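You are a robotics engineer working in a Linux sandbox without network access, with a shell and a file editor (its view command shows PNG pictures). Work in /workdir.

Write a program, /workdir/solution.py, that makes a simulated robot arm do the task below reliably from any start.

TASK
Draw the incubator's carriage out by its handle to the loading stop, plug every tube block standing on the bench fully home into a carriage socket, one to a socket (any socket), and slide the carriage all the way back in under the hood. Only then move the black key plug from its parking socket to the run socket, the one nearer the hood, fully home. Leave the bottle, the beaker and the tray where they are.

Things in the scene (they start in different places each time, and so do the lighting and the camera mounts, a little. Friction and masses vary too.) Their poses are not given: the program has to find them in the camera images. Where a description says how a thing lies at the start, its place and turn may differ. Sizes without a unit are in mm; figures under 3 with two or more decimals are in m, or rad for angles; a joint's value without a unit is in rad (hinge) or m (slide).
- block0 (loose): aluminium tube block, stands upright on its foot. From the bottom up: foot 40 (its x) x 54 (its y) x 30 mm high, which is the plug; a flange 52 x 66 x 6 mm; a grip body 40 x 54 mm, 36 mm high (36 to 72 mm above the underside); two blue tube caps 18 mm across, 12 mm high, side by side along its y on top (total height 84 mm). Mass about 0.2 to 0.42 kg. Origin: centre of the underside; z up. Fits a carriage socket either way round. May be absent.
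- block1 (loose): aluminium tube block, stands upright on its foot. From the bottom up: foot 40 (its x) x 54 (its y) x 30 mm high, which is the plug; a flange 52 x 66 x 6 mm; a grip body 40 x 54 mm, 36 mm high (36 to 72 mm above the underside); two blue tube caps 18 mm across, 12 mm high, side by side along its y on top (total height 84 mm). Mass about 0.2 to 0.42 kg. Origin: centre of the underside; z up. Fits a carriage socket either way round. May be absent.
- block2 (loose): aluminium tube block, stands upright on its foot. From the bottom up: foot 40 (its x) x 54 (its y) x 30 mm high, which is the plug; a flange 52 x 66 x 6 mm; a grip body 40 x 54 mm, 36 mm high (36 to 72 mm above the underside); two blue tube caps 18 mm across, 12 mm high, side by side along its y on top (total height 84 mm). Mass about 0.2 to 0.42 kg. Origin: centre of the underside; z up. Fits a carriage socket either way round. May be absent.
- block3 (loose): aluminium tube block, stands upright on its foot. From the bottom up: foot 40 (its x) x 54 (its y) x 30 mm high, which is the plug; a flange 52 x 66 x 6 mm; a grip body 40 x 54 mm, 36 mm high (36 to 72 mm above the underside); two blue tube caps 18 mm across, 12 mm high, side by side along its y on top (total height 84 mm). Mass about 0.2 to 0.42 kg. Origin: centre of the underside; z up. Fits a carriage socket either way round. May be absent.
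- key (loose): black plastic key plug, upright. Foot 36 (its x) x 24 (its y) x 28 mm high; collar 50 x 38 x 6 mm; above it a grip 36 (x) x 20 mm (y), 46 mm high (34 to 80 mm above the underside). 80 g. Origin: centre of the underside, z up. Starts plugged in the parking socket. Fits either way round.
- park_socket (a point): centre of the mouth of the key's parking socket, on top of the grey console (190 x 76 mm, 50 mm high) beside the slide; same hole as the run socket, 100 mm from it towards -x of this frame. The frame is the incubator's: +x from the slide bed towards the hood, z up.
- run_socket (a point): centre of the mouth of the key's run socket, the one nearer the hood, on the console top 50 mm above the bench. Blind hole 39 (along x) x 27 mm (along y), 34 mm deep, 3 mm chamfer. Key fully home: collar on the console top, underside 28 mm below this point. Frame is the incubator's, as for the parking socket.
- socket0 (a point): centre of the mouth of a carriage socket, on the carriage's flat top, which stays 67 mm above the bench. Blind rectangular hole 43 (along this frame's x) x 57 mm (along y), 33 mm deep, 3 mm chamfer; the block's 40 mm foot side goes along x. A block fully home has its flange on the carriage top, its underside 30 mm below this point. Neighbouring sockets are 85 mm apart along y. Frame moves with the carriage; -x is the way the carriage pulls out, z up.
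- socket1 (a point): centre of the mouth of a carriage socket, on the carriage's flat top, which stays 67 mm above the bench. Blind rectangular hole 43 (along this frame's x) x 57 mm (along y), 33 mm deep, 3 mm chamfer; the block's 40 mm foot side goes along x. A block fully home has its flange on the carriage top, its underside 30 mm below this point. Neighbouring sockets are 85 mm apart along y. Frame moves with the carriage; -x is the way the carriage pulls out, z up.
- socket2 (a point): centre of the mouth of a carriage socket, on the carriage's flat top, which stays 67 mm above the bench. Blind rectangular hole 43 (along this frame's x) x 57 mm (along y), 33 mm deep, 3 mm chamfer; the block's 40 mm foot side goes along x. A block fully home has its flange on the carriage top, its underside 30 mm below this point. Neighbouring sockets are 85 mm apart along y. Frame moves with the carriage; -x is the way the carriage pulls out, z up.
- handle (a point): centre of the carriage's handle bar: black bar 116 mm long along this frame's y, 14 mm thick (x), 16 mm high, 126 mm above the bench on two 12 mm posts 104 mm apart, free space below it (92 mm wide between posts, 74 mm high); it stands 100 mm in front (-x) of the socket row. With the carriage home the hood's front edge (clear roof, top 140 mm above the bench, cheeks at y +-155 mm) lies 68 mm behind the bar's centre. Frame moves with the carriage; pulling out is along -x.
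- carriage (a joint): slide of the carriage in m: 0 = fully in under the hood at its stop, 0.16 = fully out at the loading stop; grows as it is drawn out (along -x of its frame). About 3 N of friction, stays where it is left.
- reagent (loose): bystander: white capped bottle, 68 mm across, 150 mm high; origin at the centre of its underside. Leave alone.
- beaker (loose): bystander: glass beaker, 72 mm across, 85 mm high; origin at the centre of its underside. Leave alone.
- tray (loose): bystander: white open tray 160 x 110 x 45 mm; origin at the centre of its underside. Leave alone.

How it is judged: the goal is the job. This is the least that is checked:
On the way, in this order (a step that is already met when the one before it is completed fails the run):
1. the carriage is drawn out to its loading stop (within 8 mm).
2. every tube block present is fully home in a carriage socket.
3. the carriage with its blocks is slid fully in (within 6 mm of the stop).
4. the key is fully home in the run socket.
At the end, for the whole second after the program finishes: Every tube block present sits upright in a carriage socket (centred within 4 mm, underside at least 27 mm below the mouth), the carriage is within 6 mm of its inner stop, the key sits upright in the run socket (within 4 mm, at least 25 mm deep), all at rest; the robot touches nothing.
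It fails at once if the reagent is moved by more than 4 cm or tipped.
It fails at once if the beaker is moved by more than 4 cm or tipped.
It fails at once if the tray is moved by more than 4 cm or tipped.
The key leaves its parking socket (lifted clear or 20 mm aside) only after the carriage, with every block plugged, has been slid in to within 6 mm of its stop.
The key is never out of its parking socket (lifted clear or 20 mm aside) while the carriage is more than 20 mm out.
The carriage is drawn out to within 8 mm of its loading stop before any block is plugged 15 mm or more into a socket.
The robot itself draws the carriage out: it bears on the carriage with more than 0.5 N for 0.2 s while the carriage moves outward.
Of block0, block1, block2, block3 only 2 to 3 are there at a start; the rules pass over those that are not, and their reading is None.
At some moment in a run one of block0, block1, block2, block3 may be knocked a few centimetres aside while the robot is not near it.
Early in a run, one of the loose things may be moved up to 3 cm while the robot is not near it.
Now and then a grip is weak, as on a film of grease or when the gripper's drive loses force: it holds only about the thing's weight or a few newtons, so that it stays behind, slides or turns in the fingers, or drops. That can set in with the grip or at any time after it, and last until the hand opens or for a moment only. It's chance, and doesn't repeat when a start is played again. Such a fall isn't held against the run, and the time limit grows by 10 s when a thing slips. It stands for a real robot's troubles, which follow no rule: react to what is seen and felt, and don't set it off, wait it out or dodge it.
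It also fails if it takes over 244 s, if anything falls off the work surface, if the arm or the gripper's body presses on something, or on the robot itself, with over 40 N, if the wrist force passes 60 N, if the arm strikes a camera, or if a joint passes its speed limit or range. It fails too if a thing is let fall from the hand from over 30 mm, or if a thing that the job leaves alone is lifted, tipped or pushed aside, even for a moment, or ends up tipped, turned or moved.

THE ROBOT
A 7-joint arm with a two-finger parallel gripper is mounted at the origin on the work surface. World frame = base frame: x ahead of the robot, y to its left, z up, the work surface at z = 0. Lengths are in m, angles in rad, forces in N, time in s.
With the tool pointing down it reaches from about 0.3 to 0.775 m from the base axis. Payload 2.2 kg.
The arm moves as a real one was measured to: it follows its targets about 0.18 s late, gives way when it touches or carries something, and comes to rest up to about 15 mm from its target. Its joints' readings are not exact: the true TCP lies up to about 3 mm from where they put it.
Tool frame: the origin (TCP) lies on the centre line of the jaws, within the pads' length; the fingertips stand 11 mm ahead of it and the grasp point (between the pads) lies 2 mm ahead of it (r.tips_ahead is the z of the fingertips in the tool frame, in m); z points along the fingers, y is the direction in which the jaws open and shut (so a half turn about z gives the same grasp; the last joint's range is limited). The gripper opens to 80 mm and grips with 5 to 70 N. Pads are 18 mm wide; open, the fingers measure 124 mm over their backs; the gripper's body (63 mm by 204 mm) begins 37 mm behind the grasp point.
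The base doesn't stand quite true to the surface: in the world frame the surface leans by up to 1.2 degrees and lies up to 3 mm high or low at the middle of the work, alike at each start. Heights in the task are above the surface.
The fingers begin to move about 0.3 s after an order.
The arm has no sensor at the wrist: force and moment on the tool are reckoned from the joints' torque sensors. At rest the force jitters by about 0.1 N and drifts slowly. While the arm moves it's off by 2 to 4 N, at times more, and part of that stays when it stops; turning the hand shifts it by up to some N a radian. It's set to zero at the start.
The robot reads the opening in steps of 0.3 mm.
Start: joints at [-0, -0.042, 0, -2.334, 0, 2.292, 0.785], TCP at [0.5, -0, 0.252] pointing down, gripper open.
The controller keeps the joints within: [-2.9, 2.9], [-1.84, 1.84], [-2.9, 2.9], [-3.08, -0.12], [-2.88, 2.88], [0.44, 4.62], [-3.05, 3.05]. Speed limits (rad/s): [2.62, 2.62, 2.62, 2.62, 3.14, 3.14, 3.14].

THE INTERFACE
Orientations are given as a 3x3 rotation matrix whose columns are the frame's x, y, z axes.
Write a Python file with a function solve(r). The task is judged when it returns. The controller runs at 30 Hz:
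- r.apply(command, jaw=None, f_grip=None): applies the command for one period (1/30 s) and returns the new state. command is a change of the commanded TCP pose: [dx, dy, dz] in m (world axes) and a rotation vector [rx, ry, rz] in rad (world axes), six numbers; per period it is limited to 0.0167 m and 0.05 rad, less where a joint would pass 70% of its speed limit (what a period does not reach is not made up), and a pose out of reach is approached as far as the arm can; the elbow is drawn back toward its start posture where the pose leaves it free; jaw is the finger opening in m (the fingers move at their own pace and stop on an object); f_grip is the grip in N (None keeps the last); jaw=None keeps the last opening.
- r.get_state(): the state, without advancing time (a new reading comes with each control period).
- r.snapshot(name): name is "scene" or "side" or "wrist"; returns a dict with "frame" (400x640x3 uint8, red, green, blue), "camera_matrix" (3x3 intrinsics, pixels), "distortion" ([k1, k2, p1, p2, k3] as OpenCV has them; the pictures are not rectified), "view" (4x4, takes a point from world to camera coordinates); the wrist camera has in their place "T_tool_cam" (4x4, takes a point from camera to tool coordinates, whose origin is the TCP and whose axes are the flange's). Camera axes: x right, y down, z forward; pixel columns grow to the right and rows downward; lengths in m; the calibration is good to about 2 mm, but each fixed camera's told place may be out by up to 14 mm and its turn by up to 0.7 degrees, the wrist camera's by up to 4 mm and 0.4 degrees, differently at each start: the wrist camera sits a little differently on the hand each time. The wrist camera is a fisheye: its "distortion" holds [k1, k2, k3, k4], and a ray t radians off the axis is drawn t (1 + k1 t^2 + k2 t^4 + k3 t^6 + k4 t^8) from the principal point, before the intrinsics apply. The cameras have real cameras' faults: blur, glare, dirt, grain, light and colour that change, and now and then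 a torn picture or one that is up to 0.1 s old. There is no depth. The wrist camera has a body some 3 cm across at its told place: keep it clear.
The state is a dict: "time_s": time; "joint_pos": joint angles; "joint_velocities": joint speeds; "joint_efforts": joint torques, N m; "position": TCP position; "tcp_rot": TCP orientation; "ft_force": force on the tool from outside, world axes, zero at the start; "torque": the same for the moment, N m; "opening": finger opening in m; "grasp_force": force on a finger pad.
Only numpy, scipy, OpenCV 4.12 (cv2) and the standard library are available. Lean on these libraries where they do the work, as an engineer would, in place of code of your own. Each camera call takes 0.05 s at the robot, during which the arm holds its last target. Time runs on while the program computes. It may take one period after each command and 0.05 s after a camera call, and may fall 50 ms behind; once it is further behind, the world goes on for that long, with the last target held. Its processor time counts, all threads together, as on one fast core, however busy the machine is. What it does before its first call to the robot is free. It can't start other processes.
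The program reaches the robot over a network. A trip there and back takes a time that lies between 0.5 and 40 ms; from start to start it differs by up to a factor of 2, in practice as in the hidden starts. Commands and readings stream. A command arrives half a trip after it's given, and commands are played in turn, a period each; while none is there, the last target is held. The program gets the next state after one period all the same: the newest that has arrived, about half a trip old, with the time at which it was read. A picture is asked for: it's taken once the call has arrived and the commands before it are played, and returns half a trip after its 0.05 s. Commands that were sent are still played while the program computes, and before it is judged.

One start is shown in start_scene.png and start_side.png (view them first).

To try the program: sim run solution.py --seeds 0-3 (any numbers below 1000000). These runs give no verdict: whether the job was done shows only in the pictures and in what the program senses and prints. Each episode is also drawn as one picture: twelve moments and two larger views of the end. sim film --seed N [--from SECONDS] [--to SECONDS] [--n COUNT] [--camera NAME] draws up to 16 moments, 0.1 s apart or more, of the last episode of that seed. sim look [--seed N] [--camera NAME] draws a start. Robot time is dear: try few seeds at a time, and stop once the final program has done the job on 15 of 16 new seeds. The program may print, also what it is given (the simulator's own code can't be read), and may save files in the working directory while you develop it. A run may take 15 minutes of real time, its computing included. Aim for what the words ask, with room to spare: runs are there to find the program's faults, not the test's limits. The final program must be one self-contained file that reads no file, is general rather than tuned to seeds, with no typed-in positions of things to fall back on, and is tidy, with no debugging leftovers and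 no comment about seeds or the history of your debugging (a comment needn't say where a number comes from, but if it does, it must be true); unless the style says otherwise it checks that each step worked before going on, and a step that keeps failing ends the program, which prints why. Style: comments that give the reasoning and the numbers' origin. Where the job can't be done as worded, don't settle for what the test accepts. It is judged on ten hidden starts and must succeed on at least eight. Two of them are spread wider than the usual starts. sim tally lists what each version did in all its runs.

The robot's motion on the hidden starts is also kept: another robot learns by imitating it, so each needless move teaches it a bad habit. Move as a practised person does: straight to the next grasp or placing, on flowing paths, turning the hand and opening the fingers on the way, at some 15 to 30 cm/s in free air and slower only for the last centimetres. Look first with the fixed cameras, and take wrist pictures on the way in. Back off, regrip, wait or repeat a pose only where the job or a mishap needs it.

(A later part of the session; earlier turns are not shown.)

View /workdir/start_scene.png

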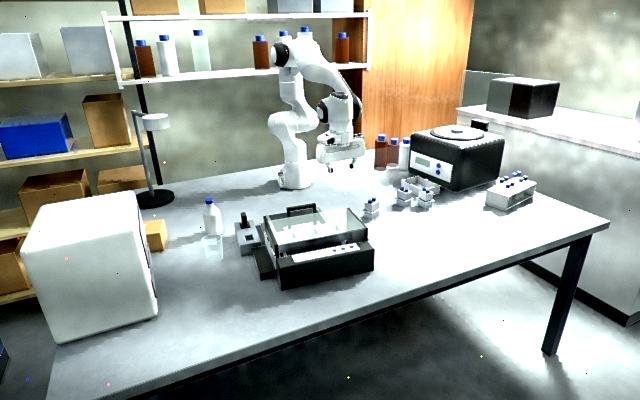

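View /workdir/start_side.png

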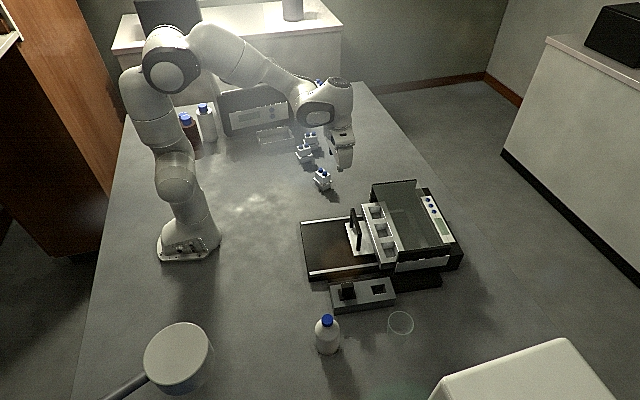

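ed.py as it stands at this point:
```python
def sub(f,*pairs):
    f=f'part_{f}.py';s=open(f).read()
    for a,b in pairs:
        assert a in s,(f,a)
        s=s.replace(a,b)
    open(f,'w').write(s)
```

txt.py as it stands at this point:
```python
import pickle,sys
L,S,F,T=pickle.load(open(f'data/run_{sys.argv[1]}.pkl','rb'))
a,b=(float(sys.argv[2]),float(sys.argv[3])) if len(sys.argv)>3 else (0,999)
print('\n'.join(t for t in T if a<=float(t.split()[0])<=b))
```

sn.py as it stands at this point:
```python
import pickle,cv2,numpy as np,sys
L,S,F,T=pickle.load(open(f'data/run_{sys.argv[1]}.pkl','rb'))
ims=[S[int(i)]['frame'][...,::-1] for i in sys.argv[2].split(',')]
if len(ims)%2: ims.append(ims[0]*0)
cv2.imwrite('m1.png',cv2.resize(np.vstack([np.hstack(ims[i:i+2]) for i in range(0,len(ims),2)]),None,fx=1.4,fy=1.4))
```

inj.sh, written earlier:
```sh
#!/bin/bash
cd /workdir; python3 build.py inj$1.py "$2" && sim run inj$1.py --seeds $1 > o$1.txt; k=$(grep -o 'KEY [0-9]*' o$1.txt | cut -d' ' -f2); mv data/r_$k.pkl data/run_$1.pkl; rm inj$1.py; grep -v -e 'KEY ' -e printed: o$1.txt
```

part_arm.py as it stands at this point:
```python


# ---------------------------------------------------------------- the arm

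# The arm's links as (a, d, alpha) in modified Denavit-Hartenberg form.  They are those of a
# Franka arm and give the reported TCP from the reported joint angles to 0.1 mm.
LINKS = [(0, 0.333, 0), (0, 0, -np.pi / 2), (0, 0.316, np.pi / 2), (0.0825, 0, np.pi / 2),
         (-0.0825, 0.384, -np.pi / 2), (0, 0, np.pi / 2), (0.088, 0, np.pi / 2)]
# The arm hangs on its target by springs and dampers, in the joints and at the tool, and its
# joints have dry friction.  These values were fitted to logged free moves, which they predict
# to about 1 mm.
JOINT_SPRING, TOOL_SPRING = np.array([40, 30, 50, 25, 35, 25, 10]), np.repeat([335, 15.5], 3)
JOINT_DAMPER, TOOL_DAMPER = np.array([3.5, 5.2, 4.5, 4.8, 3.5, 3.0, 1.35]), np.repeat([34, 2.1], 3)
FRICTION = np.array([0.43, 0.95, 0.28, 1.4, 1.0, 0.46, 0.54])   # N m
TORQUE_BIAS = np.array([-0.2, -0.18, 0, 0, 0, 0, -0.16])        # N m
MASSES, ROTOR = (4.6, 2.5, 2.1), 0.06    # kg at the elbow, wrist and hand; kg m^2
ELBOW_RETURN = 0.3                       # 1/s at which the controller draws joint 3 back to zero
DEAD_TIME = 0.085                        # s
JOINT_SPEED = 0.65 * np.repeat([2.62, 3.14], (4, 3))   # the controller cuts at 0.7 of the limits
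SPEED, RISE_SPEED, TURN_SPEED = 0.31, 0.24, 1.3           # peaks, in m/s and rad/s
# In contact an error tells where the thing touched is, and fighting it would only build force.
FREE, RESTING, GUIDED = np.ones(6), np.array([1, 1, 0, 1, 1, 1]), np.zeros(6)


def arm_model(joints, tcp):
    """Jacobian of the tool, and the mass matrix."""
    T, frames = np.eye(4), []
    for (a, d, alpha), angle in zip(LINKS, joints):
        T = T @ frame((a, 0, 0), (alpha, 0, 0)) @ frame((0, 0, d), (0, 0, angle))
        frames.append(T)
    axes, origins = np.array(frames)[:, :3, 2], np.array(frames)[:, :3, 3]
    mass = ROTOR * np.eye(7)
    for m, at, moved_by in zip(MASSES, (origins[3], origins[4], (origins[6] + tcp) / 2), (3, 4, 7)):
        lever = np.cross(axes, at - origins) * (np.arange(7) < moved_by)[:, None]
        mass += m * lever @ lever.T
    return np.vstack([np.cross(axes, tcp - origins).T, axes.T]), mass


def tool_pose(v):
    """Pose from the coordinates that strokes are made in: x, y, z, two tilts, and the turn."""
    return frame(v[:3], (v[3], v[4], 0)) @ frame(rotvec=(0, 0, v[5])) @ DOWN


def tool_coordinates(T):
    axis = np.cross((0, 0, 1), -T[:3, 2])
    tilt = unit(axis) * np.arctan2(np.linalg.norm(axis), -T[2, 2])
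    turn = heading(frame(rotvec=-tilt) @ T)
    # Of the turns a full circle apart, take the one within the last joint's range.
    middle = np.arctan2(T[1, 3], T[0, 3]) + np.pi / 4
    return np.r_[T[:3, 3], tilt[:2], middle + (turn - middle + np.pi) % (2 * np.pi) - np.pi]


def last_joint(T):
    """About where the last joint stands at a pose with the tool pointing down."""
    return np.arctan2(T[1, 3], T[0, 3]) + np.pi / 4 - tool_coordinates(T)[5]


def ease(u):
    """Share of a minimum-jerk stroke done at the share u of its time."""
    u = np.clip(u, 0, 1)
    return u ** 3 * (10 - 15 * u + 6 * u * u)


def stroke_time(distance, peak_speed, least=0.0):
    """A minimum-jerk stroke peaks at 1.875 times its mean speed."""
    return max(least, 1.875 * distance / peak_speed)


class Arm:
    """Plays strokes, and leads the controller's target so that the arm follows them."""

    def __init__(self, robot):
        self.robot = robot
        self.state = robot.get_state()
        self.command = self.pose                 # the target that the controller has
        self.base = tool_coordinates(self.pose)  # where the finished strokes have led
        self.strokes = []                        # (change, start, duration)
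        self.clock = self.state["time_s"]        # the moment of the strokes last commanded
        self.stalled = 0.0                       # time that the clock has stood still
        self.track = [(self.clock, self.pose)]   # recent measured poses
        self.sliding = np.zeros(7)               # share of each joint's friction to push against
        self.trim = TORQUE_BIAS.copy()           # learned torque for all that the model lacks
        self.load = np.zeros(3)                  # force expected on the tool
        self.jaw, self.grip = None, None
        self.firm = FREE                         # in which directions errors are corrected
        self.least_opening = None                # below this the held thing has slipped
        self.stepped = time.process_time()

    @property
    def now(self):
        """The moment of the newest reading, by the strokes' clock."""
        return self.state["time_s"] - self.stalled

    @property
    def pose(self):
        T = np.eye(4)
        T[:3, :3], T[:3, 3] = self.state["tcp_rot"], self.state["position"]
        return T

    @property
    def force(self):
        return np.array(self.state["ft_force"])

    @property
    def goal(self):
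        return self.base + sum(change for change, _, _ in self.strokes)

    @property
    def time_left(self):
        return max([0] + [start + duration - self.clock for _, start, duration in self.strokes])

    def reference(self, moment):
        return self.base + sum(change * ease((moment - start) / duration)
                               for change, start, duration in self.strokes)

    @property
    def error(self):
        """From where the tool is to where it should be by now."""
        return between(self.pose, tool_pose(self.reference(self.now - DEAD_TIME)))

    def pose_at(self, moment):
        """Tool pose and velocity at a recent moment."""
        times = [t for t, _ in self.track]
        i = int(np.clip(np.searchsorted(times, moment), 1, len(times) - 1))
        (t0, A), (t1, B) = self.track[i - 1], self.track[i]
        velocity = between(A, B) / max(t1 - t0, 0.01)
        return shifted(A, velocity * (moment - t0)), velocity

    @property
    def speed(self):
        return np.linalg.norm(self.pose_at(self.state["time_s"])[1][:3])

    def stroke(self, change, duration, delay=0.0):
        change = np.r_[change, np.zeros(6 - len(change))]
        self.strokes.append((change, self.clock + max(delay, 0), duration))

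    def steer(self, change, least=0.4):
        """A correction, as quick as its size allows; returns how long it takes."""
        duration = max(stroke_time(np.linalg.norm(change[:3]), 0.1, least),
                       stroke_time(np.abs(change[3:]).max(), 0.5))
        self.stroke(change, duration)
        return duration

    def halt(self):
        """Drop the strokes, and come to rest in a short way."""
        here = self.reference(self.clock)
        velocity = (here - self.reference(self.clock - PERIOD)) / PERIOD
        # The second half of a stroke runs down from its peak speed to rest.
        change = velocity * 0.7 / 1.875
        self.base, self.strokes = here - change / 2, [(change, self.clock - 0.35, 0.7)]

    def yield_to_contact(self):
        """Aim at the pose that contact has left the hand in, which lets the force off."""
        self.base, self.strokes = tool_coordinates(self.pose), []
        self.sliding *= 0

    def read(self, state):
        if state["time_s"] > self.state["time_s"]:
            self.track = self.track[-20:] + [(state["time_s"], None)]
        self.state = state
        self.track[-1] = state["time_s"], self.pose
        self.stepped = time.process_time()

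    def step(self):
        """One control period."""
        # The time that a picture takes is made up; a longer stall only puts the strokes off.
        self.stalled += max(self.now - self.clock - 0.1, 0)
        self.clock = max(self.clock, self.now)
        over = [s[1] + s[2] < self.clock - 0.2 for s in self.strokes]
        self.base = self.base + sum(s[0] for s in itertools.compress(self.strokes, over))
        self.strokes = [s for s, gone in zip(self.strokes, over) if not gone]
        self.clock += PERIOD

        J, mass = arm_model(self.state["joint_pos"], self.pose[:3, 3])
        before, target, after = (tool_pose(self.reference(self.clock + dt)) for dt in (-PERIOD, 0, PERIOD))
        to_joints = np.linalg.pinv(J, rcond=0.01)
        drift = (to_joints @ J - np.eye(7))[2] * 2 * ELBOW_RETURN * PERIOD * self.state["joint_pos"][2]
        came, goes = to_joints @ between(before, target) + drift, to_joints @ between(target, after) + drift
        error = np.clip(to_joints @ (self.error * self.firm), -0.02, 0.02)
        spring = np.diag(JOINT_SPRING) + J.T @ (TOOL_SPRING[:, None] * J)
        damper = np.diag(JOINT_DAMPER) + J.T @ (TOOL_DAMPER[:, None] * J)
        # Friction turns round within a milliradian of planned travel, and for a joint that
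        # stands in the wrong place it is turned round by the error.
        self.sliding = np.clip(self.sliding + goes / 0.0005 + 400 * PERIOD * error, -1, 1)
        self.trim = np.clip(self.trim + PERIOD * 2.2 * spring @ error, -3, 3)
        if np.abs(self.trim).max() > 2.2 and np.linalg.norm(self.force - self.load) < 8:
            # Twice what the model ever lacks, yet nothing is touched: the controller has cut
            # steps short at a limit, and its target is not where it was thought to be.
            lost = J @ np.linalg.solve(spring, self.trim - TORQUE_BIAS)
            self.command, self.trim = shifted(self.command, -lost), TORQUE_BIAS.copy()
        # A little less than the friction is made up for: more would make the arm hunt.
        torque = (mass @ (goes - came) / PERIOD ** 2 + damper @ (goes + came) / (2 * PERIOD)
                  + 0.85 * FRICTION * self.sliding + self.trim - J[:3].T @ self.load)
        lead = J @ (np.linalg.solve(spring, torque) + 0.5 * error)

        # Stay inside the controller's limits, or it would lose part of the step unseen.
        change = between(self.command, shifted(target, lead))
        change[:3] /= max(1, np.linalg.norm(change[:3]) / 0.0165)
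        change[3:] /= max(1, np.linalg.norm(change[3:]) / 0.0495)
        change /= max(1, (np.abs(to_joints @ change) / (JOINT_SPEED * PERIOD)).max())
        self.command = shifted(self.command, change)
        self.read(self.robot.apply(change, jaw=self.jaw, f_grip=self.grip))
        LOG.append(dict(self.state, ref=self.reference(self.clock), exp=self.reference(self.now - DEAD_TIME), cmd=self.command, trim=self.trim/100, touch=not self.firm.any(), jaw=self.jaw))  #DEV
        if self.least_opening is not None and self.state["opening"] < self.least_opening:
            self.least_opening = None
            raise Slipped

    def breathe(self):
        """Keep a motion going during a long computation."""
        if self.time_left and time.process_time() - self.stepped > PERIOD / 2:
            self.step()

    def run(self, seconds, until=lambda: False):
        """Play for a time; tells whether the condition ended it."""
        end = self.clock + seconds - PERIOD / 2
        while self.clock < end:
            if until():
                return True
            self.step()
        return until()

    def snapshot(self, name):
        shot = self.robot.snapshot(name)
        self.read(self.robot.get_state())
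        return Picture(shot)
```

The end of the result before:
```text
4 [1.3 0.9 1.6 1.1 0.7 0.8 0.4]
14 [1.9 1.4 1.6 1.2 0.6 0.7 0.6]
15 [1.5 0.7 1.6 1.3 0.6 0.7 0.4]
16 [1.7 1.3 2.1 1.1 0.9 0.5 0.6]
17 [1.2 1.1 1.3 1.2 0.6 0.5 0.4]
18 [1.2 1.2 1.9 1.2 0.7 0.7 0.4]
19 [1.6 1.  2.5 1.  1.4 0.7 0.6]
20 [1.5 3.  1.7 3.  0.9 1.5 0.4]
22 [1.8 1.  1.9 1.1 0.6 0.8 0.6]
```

```bash
cd /workdir; export OPENBLAS_NUM_THREADS=1; python3 - <<'P'
from ed import sub
s=open('part_arm.py').read()
a=s.index("        if np.abs(self.trim).max() > 2.2");b=s.index("        # A little less than the friction")
s=s[:a]+'''        if self.firm.all() and np.linalg.norm(self.force - self.load) < 8:
            # If the trim runs out though nothing is touched, the controller has cut steps short
            # at a limit.  From then on the trim is used to find where its target really is.
            self.astray |= np.abs(self.trim).max() == MOST_TRIM
            if self.astray:
                part = (self.trim - TORQUE_BIAS) * PERIOD
                self.command = shifted(self.command, -J @ np.linalg.solve(spring, part))
                self.trim = self.trim - part
            self.free_trim = self.trim
'''+s[b:]
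open('part_arm.py','w').write(s)
sub('arm',("spring @ error, -3, 3)","spring @ error, -MOST_TRIM, MOST_TRIM)"),
("MASSES, ROTOR","MOST_TRIM = 3.0                          # N m; keeps the force low against something unforeseen\nMASSES, ROTOR"),
("        self.load = np.zeros(3) ","        self.free_trim = self.trim               # the same before the present contact\n        self.astray = False                      # whether `command` may be wrong\n        self.load = np.zeros(3) "),
("        self.sliding *= 0\n","        self.sliding, self.trim = np.zeros(7), self.free_trim\n"))
P
./inj.sh 21 "[('block',0.6,12,8)]" & sleep 2; ./inj.sh 23 "[('block',1.7,12,8)]";  wait; for s in 21 23; do python3 txt.py $s 9 100| grep -v -e '  inc' -e held -e '  stand' -e travel| cut -c1-170 | head -50; done
```

```text
seed 21: ran (70.05 s, 0.93 s of it while the program computed)
  peaks (forces smoothed over 0.04 s; joint_speed as a share of its limit): {'wrist_N': 12.06, 'joint_speed': 0.66}
    11.2 the block slipped
    68.6 done: blocks plugged, carriage in, key in the run socket
seed 21 drawn, picture: /workdir/pics/film_56_21.png
1 run
seed 23: ran (69.88 s, 6.76 s of it while the program computed)
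  peaks (forces smoothed over 0.04 s; joint_speed as a share of its limit): {'wrist_N': 11.51, 'joint_speed': 0.61}
    11.8 the block slipped
    68.4 done: blocks plugged, carriage in, key in the run socket
seed 23 drawn, picture: /workdir/pics/film_57_23.png
1 run
  9.69 closed 53.8 force 50.0 err [ 0.2  0.5 -0.3  0.9  0.3  1. ]
 10.32 INJECT ('block', 0.6, 12, 8) at [-314.  292.   68.]
 11.22 PRINT the block slipped
 13.09 choose cost 3.28 blk [-210.  417.    3.] lean 0.00 of 3 grasp 0 socket 0
 15.46 hover seen True change [ -0.8  -0.5  -1.3  -0.6  -0.2 -14.3]
 16.59 closed 53.8 force 49.9 err [-0.2  0.4 -0.  -1.1  0.5 -5. ]
 20.06 hover seen True change [-2.5 -0.3 -2.   5.4  2.4  2.8]
 21.49 lowered short 0.8 off [ 1.3  0.6  0.8  8.8 -6.3 -1.8] force [-2.8  0.4  0.4] err [ 1.7 -0.   4.8  8.  -7.3 -1.6]
 21.49 seen short -0.5 off [ 0.3 -0.9 -0.5  6.5 -3.4  0.7]
 21.93 choose cost 4.27 blk [-335.  212.   21.] lean 1.37 of 2 grasp 0 socket 1
 21.93 stand up from [-335.  212.   21.] axis [-33.  92.  20.] to [-335.  212.    0.]
 29.52 hover seen True change [  2.5  -2.1  -0.    7.1  12.  -22.2]
 30.69 closed 53.8 force 49.9 err [ 0.2  0.  -1.2  0.7 -7.4  1.1]
 37.46 choose cost 1.25 blk [-292.  203.   -1.] lean 0.00 of 2 grasp 2 socket 1
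 38.75 hover seen True change [-2.3  3.5 -2.7 -1.6 -1.   7. ]
 39.92 closed 53.8 force 50.0 err [ 0.3 -0.6 -0.7  1.4  1.4 -1.6]
 41.92 hover seen True change [-0.6 -1.  -2.9  1.   0.1  0.5]
 43.35 lowered short 1.0 off [ 0.7  0.1  1.   6.5 -3.4 -2.7] force [ 0.7  0.2 -0.4] err [ 1.2 -0.3  5.   6.1 -4.2 -2.6]
 43.35 seen short 0.3 off [ 1.1 -0.8  0.3  4.4 -8.9 -3.5]
 43.77 choose cost 5.90 blk [-336.  597.    1.] lean 0.00 of 1 grasp 2 socket 2
 48.11 hover seen True change [ 3.   7.   1.8  0.9  0.6 66.2]
 48.51 hover seen True change [ 0.4 -1.7  0.8 -0.7 -0.4 12.6]
 49.67 closed 53.8 force 49.9 err [ 0.9 -0.2  1.   3.4  4.1 -3. ]
 53.34 hover seen True change [ 0.5 -0.8  1.3  1.5  4.6 -0.8]
 54.74 lowered short -0.6 off [ 0.1 -0.1 -0.6  8.5 -3.1 -4.3] force [ 1.2  1.3 -1.3] err [ 0.6 -0.6  3.4  8.1 -4.1 -4.1]
 54.74 seen short -1.1 off [-0.1 -0.1 -1.1  8.4 -2.5 -1.8]
 57.98 hover seen True change [ 0.4  0.8 -0.7  2.1  0.5  0.1]
 59.04 closed 14.0 force 30.0 err [-0.2  1.6  0.4  0.4 -0.   1. ]
 60.74 slid -159.4 of 158.2 felt True behind 4.1 open 14.0
 61.17 key grasp 3 bottles [array([-426., -293.])]
 63.23 hover seen True change [-0.8 -0.  -0.9  1.4  0.1 -1.3]
 64.40 closed 35.8 force 30.0 err [ 0.5 -0.3  0.2  1.5 -0.3  0.9]
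 65.97 hover seen True change [-0.  -1.  -0.5 -0.1  0.3 -0.1]
 67.30 lowered short -1.3 off [-0.4  0.1 -1.3 -4.   0.7  0.8] force [ 1.6 -2.3  0. ] err [ 0.5  0.4  2.7 -3.9  1.1  0.8]
 67.30 seen short -0.9 off [-0.8  1.1 -0.9  0.1  1.9 -0.2]
 68.57 PRINT done: blocks plugged, carriage in, key in the run socket
  9.08 closed 53.8 force 49.9 err [ 0.3  0.1 -0.2  0.4 -0.   0.4]
 10.78 INJECT ('block', 1.7, 12, 8) at [-210.   47.  158.]
 11.75 PRINT the block slipped
 13.62   fallen ranked [78. 76. 73. 72. 70. 70.] fits [145.8 134.2 135.1 134.1 139.8 148.9 153.1 138.3 139.7 143.4 152.7 123.7 134.3 131.7 132.9 131.7]
 13.62 choose cost 8.68 blk [-158.  377.   -0.] lean 0.00 of 3 grasp 3 socket 1
 18.27 hover seen True change [ 0.9  2.4  2.4  0.8 -0.5 -8.7]
 19.44 closed 39.6 force 50.0 err [ 0.6 -0.2  0.3 -3.2 -1.7 -2.2]
 22.22 hover seen True change [ 0.8  0.6  1.7 -1.7  3.5  2.4]
 23.65 lowered short 1.0 off [ 0.9  1.   1.   1.8 -5.   0.9] force [-6.1  5.   0.3] err [ 1.5  0.9  5.   1.3 -5.2  1. ]
 23.65 seen short 1.0 off [ 0.9 -0.2  1.  -5.9 -2.2  0.8]
 24.08 choose cost 6.32 blk [-197.  547.    2.] lean 0.00 of 2 grasp 0 socket 2
 27.99 hover seen True change [  3.8   9.9  -0.4   0.3   0.1 -23.5]
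 28.39 hover seen True change [ 0.5 -1.7  3.4  0.8 -0.6 -2.1]
 29.56 closed 53.8 force 49.9 err [ 0.4 -0.1  0.6 -0.3 -0.5 -2.4]
 32.83 hover seen True change [ 1.5  1.5 -0.   0.5  0.1  0.9]
 34.30 lowered short -0.2 off [ 0.5 -0.6 -0.2  1.3 -3.3 -2.3] force [-10.9  -0.8  -1.6] err [ 1.  -0.7  3.9  0.9 -3.4 -2.2]
 34.30 seen short -0.6 off [ 0.8 -1.4 -0.6 -0.5 -0.7 -1.2]
 34.73 choose cost 15.24 blk [-170.  -84.   62.] lean 0.61 of 1 grasp 2 socket 0
 36.37   fallen ranked [76. 75. 72. 71. 69. 68.] fits [138.3 130.9 131.7 131.5 135.7 137.5 145.8 136.4 136.6 147.4 123.2]
 36.37   fallen ranked [] fits []
 36.37   fallen ranked [73. 73. 72. 72. 72. 71.] fits [123.5]
 36.37   fallen ranked [72. 72. 72. 71. 71. 71.] fits []
 40.30   fallen ranked [66. 64. 62. 61. 61. 60.] fits [115.4]
 40.30   fallen ranked [] fits []
 40.30   fallen ranked [22. 22. 21. 21. 21. 20.] fits []
 40.30   fallen ranked [22. 21. 21. 20. 20. 20.] fits []
 40.30   fallen ranked [34. 32. 31. 31. 30. 30.] fits []
 43.98   fallen ranked [71. 68. 68. 68. 68. 66.] fits [143.9 146.4 136.4 143.3 139.6 133.3 134.8 127.4 131.  125.8 143.4 150.6 135.9 130.2 145.8 135.7 131.6 145.9 146.1 1
 135.  131.5 145.  128.8 145.7 135.6 137.7 133.4 141.2 147.  144.1 138.2 133.3 134.5]
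 43.98 choose cost 18.56 blk [-163.  -84.   58.] lean 0.55 of 1 grasp 2 socket 0
 50.13 hover seen True change [ 0.  -0.6 -3.5  6.3 46.6  2.5]
 51.30 closed 53.8 force 49.9 err [-1.2 -0.2  0.  -5.7  3.  -2.5]
 53.03 hover seen True change [  1.7   2.3   0.7  -2.6 -22.9   6. ]
 54.57 lowered short 0.3 off [ 0.1  0.4  0.3 -2.8  2.   0.9] force [-11.1  -0.3  -2.7] err [ 1.   0.5  4.3 -2.5  2.3  0.9]
 54.57 seen short 1.7 off [  2.8  -1.6   1.7  -4.3 -15.2   0.3]
 57.88 hover seen True change [-0.2 -0.2  1.1  0.2  0.6  2.4]
 58.94 closed 14.0 force 30.1 err [-0.5  0.4  0.2 -1.2  0.6 -0.8]
 60.64 slid -159.7 of 158.7 felt True behind 4.4 open 14.0
 61.08 key grasp 1 bottles [array([-329., -336.])]
 63.08 hover seen True change [-1.5 -0.3 -1.6  2.1  0.8 -2.3]
 64.25 closed 35.8 force 30.0 err [ 0.1 -0.5  0.2  0.2  0.8  0.6]
 65.85 hover seen True change [-0.  -1.2  0.2  0.3 -0.2 -1.6]
 67.15 lowered short 0.1 off [-0.1  0.1  0.1 -3.5 -0.3  0.6] force [-5.9  5.6 -1.2] err [ 0.7  0.4  4.1 -3.5  0.1  0.6]
 67.15 seen short -0.3 off [-0.1 -0.3 -0.3 -3.1 -0.5  1. ]
 68.42 PRINT done: blocks plugged, carriage in, key in the run socket
```

View /workdir/pics/film_57_23.png

View /workdir/pics/film_56_21.png

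```bash
cd /workdir; python3 txt.py 23 0 8.5 | cut -c1-150;python3 txt.py 23 13.7 24 | cut -c1-150 | tail -22; python3 sn.py 23 1,8,10,12; sim tally | tail -14
```

View /workdir/m1.png

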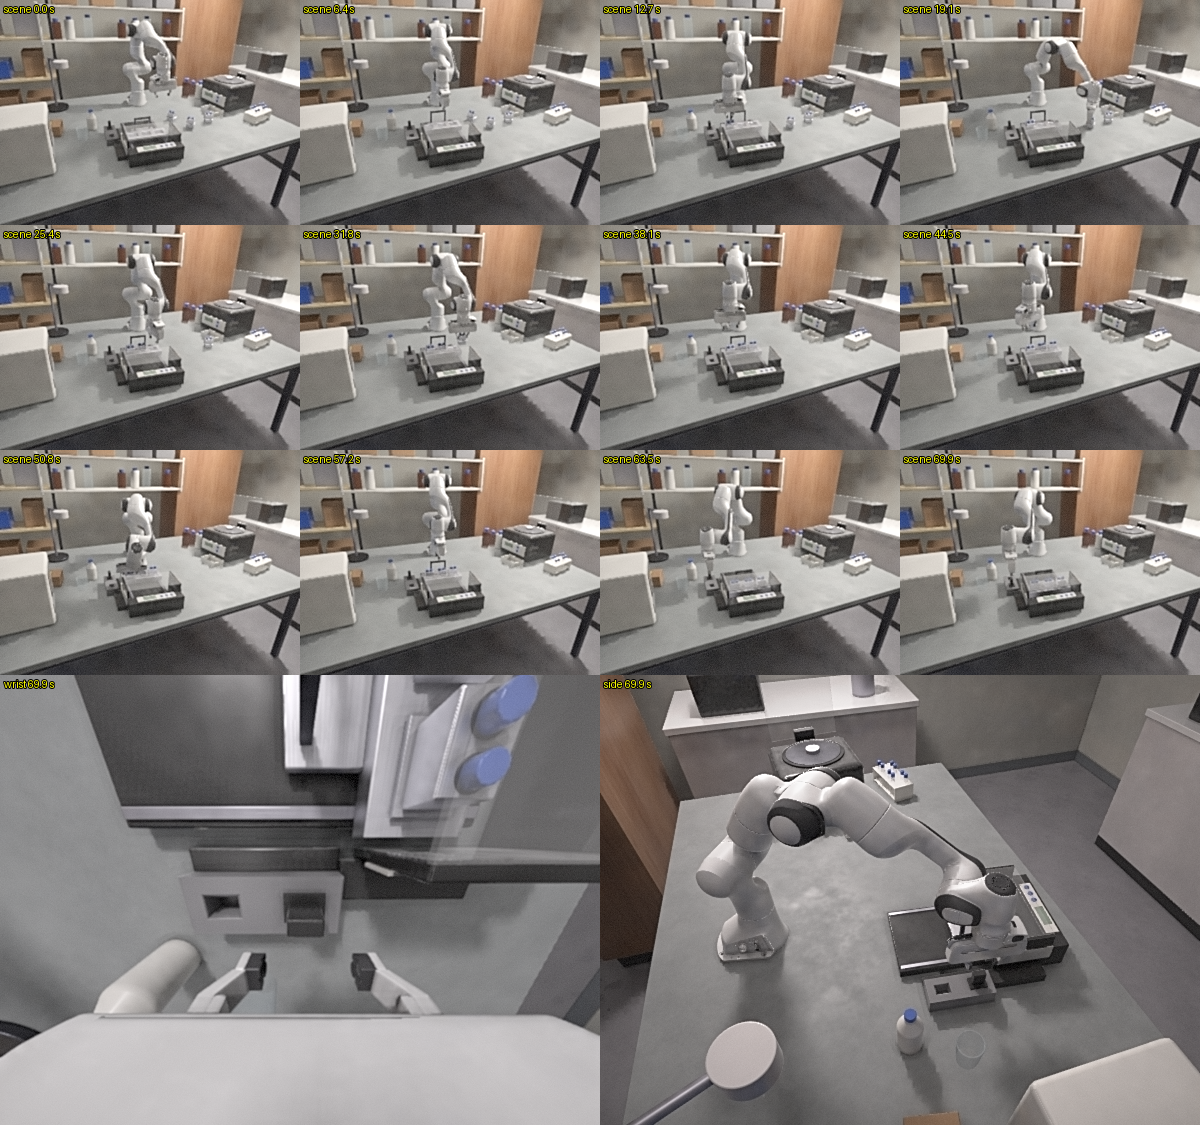

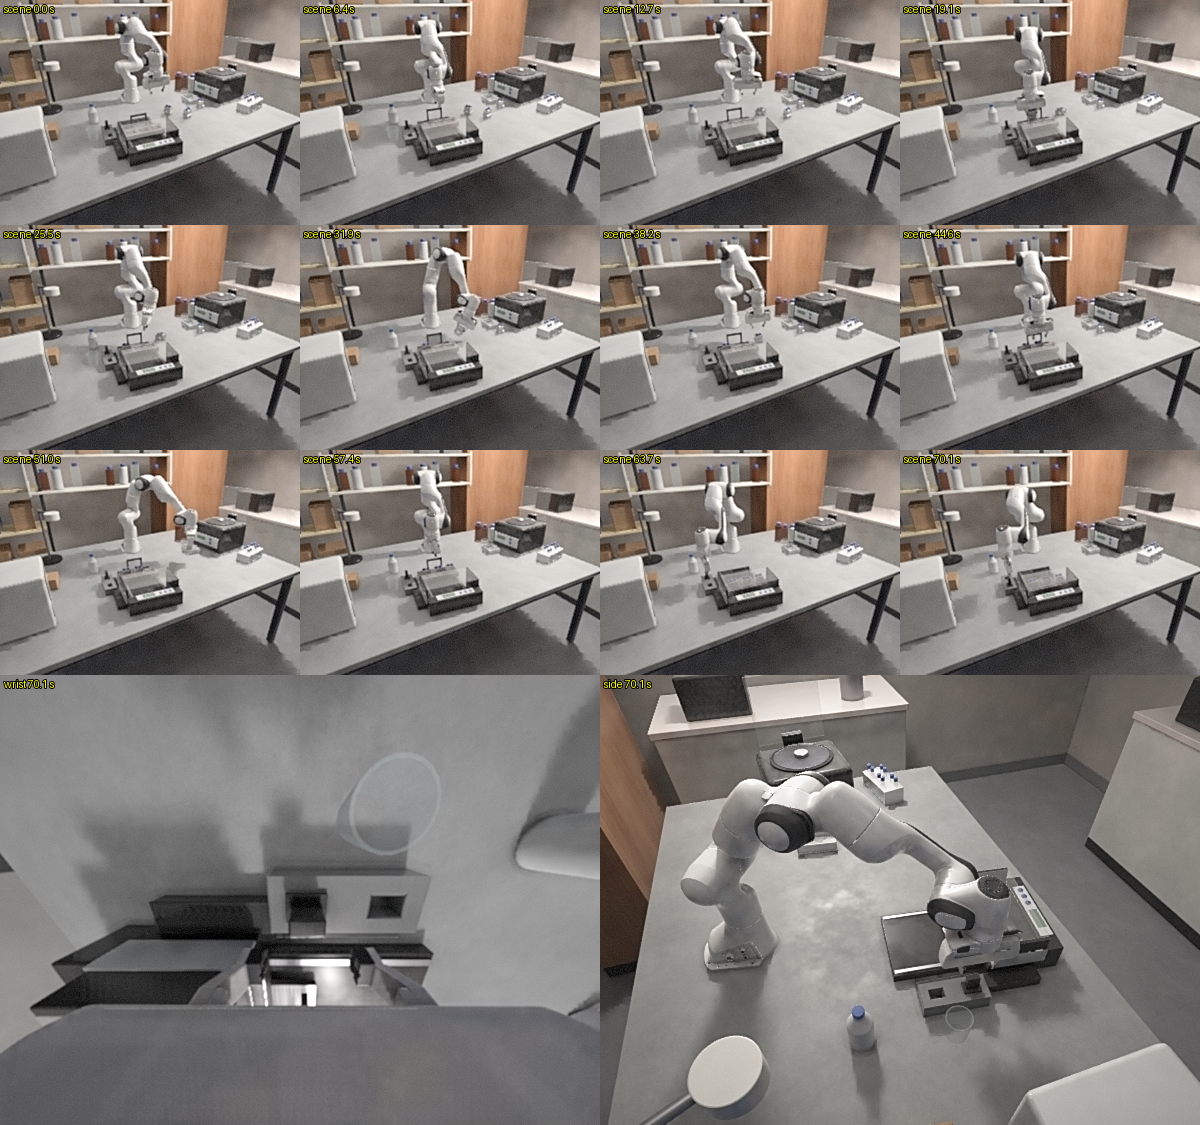

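```text
  0.00   inc[1] [118 113 111 107  54  54  19  16] dx [ 0.  -0.   0.5  0.  -2.6 -0.4 -0.1] mount [-0.  -0.   0.1 -0.3 -0.1 -0.1] age -0 v 1 q 43.3
  0.00   stand[1] at [-156.  373.   -0.] [130 115] 0.88 dx [   3.8   -2.5   -0.3    0.1   -0.2 -113.4   -0.2] v 1
  0.00   stand[1] at [-196.  540.   -0.] [130 120] 0.92 dx [  2.7  -7.2   1.8   0.4  -0.2 -58.   -0.5] v 1
  0.00   stand[1] at [-293.  280.   -0.] [126 118] 0.94 dx [-2.8 -1.5 -0.8 -0.1  0.4 27.8 -0. ] v 1
  0.61 travel top 0 rise -81 across [  50. -174.    5.  -28.   -2. 1457.] up 0.75 wait 0.00 span 2.14 sink 1.20 down 1.07
  2.14   inc[2] [139 116 109  65  35  26   0   0] dx [-1.8 -0.5 -1.5 -4.6 -8.7 -0.2 -1.7] mount [ 0.5 -0.2 -0.5  0.2 -1.5 -1.2] age 14 v 148 q 41.6
  2.94   inc[3] [126 119  72  71   4   4   0   0] dx [-0.6  1.4 -1.4 -3.3 -3.4  2.6 -0.3] mount [ 0.3  0.6 -0.1 -0.2 -0.9  0.5] age -4 v 19 q 43.0
  2.94 hover seen True change [-0.9  1.5 -2.  -3.3 -3.5  2.6]
  4.01 closed 14.0 force 29.9 err [-0.   0.8  0.5 -1.9  0.3  1.8]
  5.34 slid 117.7 of 117.0 felt True behind 4.6 open 14.0
  5.34   inc[4] [118 116  51  47   0   0   0   0] dx [-1.1  1.9  0.3 -0.  -1.8 -4.4 -0.4] mount [ 0.5  0.5 -0.1  1.5 -3.8  3.7] age -1 v 0 q 159.6
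  5.78 choose cost 3.13 blk [-296.  281.   -1.] lean 0.00 of 3 grasp 2 socket 0
  5.78 travel top 34 rise -14 across [ -4. 284.  -9.   1.   8. 628.] up 0.75 wait 0.10 span 1.72 sink 1.10 down 0.86
  7.22   inc[5] [23  2  8  8  0  0  0  0] dx [ 0.6  0.1  0.5  1.1  0.2 -0.4 -0. ] mount [ 0.7  0.3 -0.2  2.3 -3.8  4.1] age 34 v 238 q 159.6
  7.28   stand[5] at [-294.  281.    0.] [95 50] 0.53 dx [ -0.1   0.3   0.6  -0.   -0.  -22.5   3.9] v 238
  7.82   inc[6] [0 0 0 0 0 0 0 0] dx [0. 0. 0. 0. 0. 0. 0.] mount [ 0.5  0.5 -0.1  1.5 -3.8  3.7] age 0 v 26 q 159.6
  7.92   stand[6] at [-296.  281.    0.] [125 111] 0.89 dx [-0.1  2.3  2.5  0.5  1.3 -2.2 14.7] v 26
  7.92 hover seen True change [ 1.9  1.3  3.3  1.1 -0.  -2.2]
 17.14   inc[9] [50 19 14 14  0  0  0  0] dx [ 0.8  0.3  2.4  1.2  2.2 -0.7 -0. ] mount [ 1.3  1.3  0.2  1.1 -4.1  3.8] age 41 v 236 q 159.3
 17.21   stand[9] at [-155.  378.    0.] [117  81] 0.69 dx [  0.3  -1.3   1.   -0.   -0.2 -17.2   5.2] v 236
 18.24   inc[10] [0 0 0 0 0 0 0 0] dx [0. 0. 0. 0. 0. 0. 0.] mount [ 1.4  1.   0.1  0.4 -4.2  3.5] age 0 v 33 q 159.4
 18.27   stand[10] at [-158.  377.    0.] [129 111] 0.86 dx [ 0.9 -2.4  2.2 -0.8 -0.4 -8.7 21.5] v 33
 18.27 hover seen True change [ 0.9  2.4  2.4  0.8 -0.5 -8.7]
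 19.44 closed 39.6 force 50.0 err [ 0.6 -0.2  0.3 -3.2 -1.7 -2.2]
 19.44 travel top 89 rise 88 across [ -46. -376.   11.   -1.    0.  618.] up 0.75 wait 0.15 span 2.29 sink 1.40 down 1.15
 21.32   held[11] [97 49] 0.51 dx [ 0.3  0.9 -4.1  0.9  4.  -0.2] at [ 0.4  0.9 63.2] grip 50.0
 21.38   held[11] [117  37] 0.32 dx [ 1.8 -2.   2.9  1.5 -1.3 -1.7] at [ 1.5 -2.1 78.2] grip 50.0
 21.42   held[11] [117  31] 0.26 dx [ 0.  -2.1 -2.1  2.4  4.3 -0.5] at [ 0.2 -2.3 81.2] grip 50.0
 21.45   held[11] [112  35] 0.31 dx [ 2.5  0.5  1.6 -1.2  3.7  0.2] at [ 2.7  0.6 92.9] grip 50.0
 21.48   held[11] [96 65] 0.68 dx [ 1.6  0.9  1.7  1.7 -6.   0.3] at [ 1.1  0.8 61. ] grip 50.0
 21.52   held[11] [103  43] 0.42 dx [ 0.2  0.7 -3.3  1.9  3.3  1. ] at [ 7.   0.6 65.7] grip 50.0
 21.55   held[11] [94 39] 0.41 dx [-3.5 -0.4 -2.9  0.2 -1.8  0.2] at [-10.5  -0.4  66. ] grip 50.0
 21.58   inc[11] [45 25 44 43  0  0  0  0] dx [ 0.1 -0.9  0.3  3.7  5.5 -1.3 -0.1] mount [ 1.1  1.   0.1  0.7 -3.6  3.8] age -4 v 228 q 159.3
 22.18   held[12] [96 61] 0.64 dx [-0.2  0.1  0.7 -0.6  2.5  1.3] at [ 1.1  0.9 61.7] grip 50.0
 22.22   inc[12] [79 54 55 55  0  0  0  0] dx [ 0.4  0.7  0.6  0.8  2.7  1.1 -0.1] mount [ 1.4  1.1  0.1  0.5 -4.   3.6] age 1 v 20 q 159.3
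 22.22 hover seen True change [ 0.8  0.6  1.7 -1.7  3.5  2.4]
 23.65 lowered short 1.0 off [ 0.9  1.   1.   1.8 -5.   0.9] force [-6.1  5.   0.3] err [ 1.5  0.9  5.   1.3 -5.2  1. ]
 23.65   held[13] [82 65] 0.79 dx [-0.3  0.   0.4 -0.5 -2.7  1.1] at [ 0.6  0.8 61.5] grip 50.0
 23.65   inc[13] [58 44 52 51  0  0  0  0] dx [ 0.   0.9  0.5  2.2 -3.   0.4 -0.2] mount [ 1.4  1.2  0.1  1.1 -3.9  3.5] age 0 v 1 q 159.1
 23.65 seen short 1.0 off [ 0.9 -0.2  1.  -5.9 -2.2  0.8]
versions 1-7: 45 runs
version 8, inj.py: 1 runs, on seeds 4; peak wrist force 19 N, highest fall 11 mm, largest shift of a thing to be left alone 0 mm
version 9, inj2.py: 1 runs, on seeds 20; peak wrist force 11 N, highest fall 12 mm, largest shift of a thing to be left alone 0 mm
version 10, inj.py: 1 runs, on seeds 4; peak wrist force 11 N, highest fall 5 mm, largest shift of a thing to be left alone 0 mm
version 11, inj.py: 1 runs, on seeds 20; peak wrist force 11 N, highest fall 10 mm, largest shift of a thing to be left alone 0 mm
version 12, inj21.py: 1 runs, on seeds 21; peak wrist force 10 N, highest fall 96 mm, largest shift of a thing to be left alone 0 mm
version 13, inj20.py: 1 runs, on seeds 20; peak wrist force 11 N, highest fall 12 mm, largest shift of a thing to be left alone 0 mm
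version 14, inj21.py: 1 runs, on seeds 21; peak wrist force 10 N, highest fall 94 mm, largest shift of a thing to be left alone 0 mm
version 15, inj20.py: 1 runs, on seeds 20; peak wrist force 20 N, highest fall 13 mm, largest shift of a thing to be left alone 0 mm
version 16, inj22.py: 1 runs, on seeds 22; peak wrist force 11 N, highest fall 11 mm, largest shift of a thing to be left alone 0 mm
version 17, inj21.py: 1 runs, on seeds 21; peak wrist force 19 N, highest fall 108 mm, largest shift of a thing to be left alone 0 mm
version 18, inj21.py: 1 runs, on seeds 21; peak wrist force 12 N, highest fall 97 mm, largest shift of a thing to be left alone 0 mm
version 19, inj23.py: 1 runs, on seeds 23; peak wrist force 12 N, highest fall 54 mm, largest shift of a thing to be left alone 0 mm
The program as it stands hasn't run.
```

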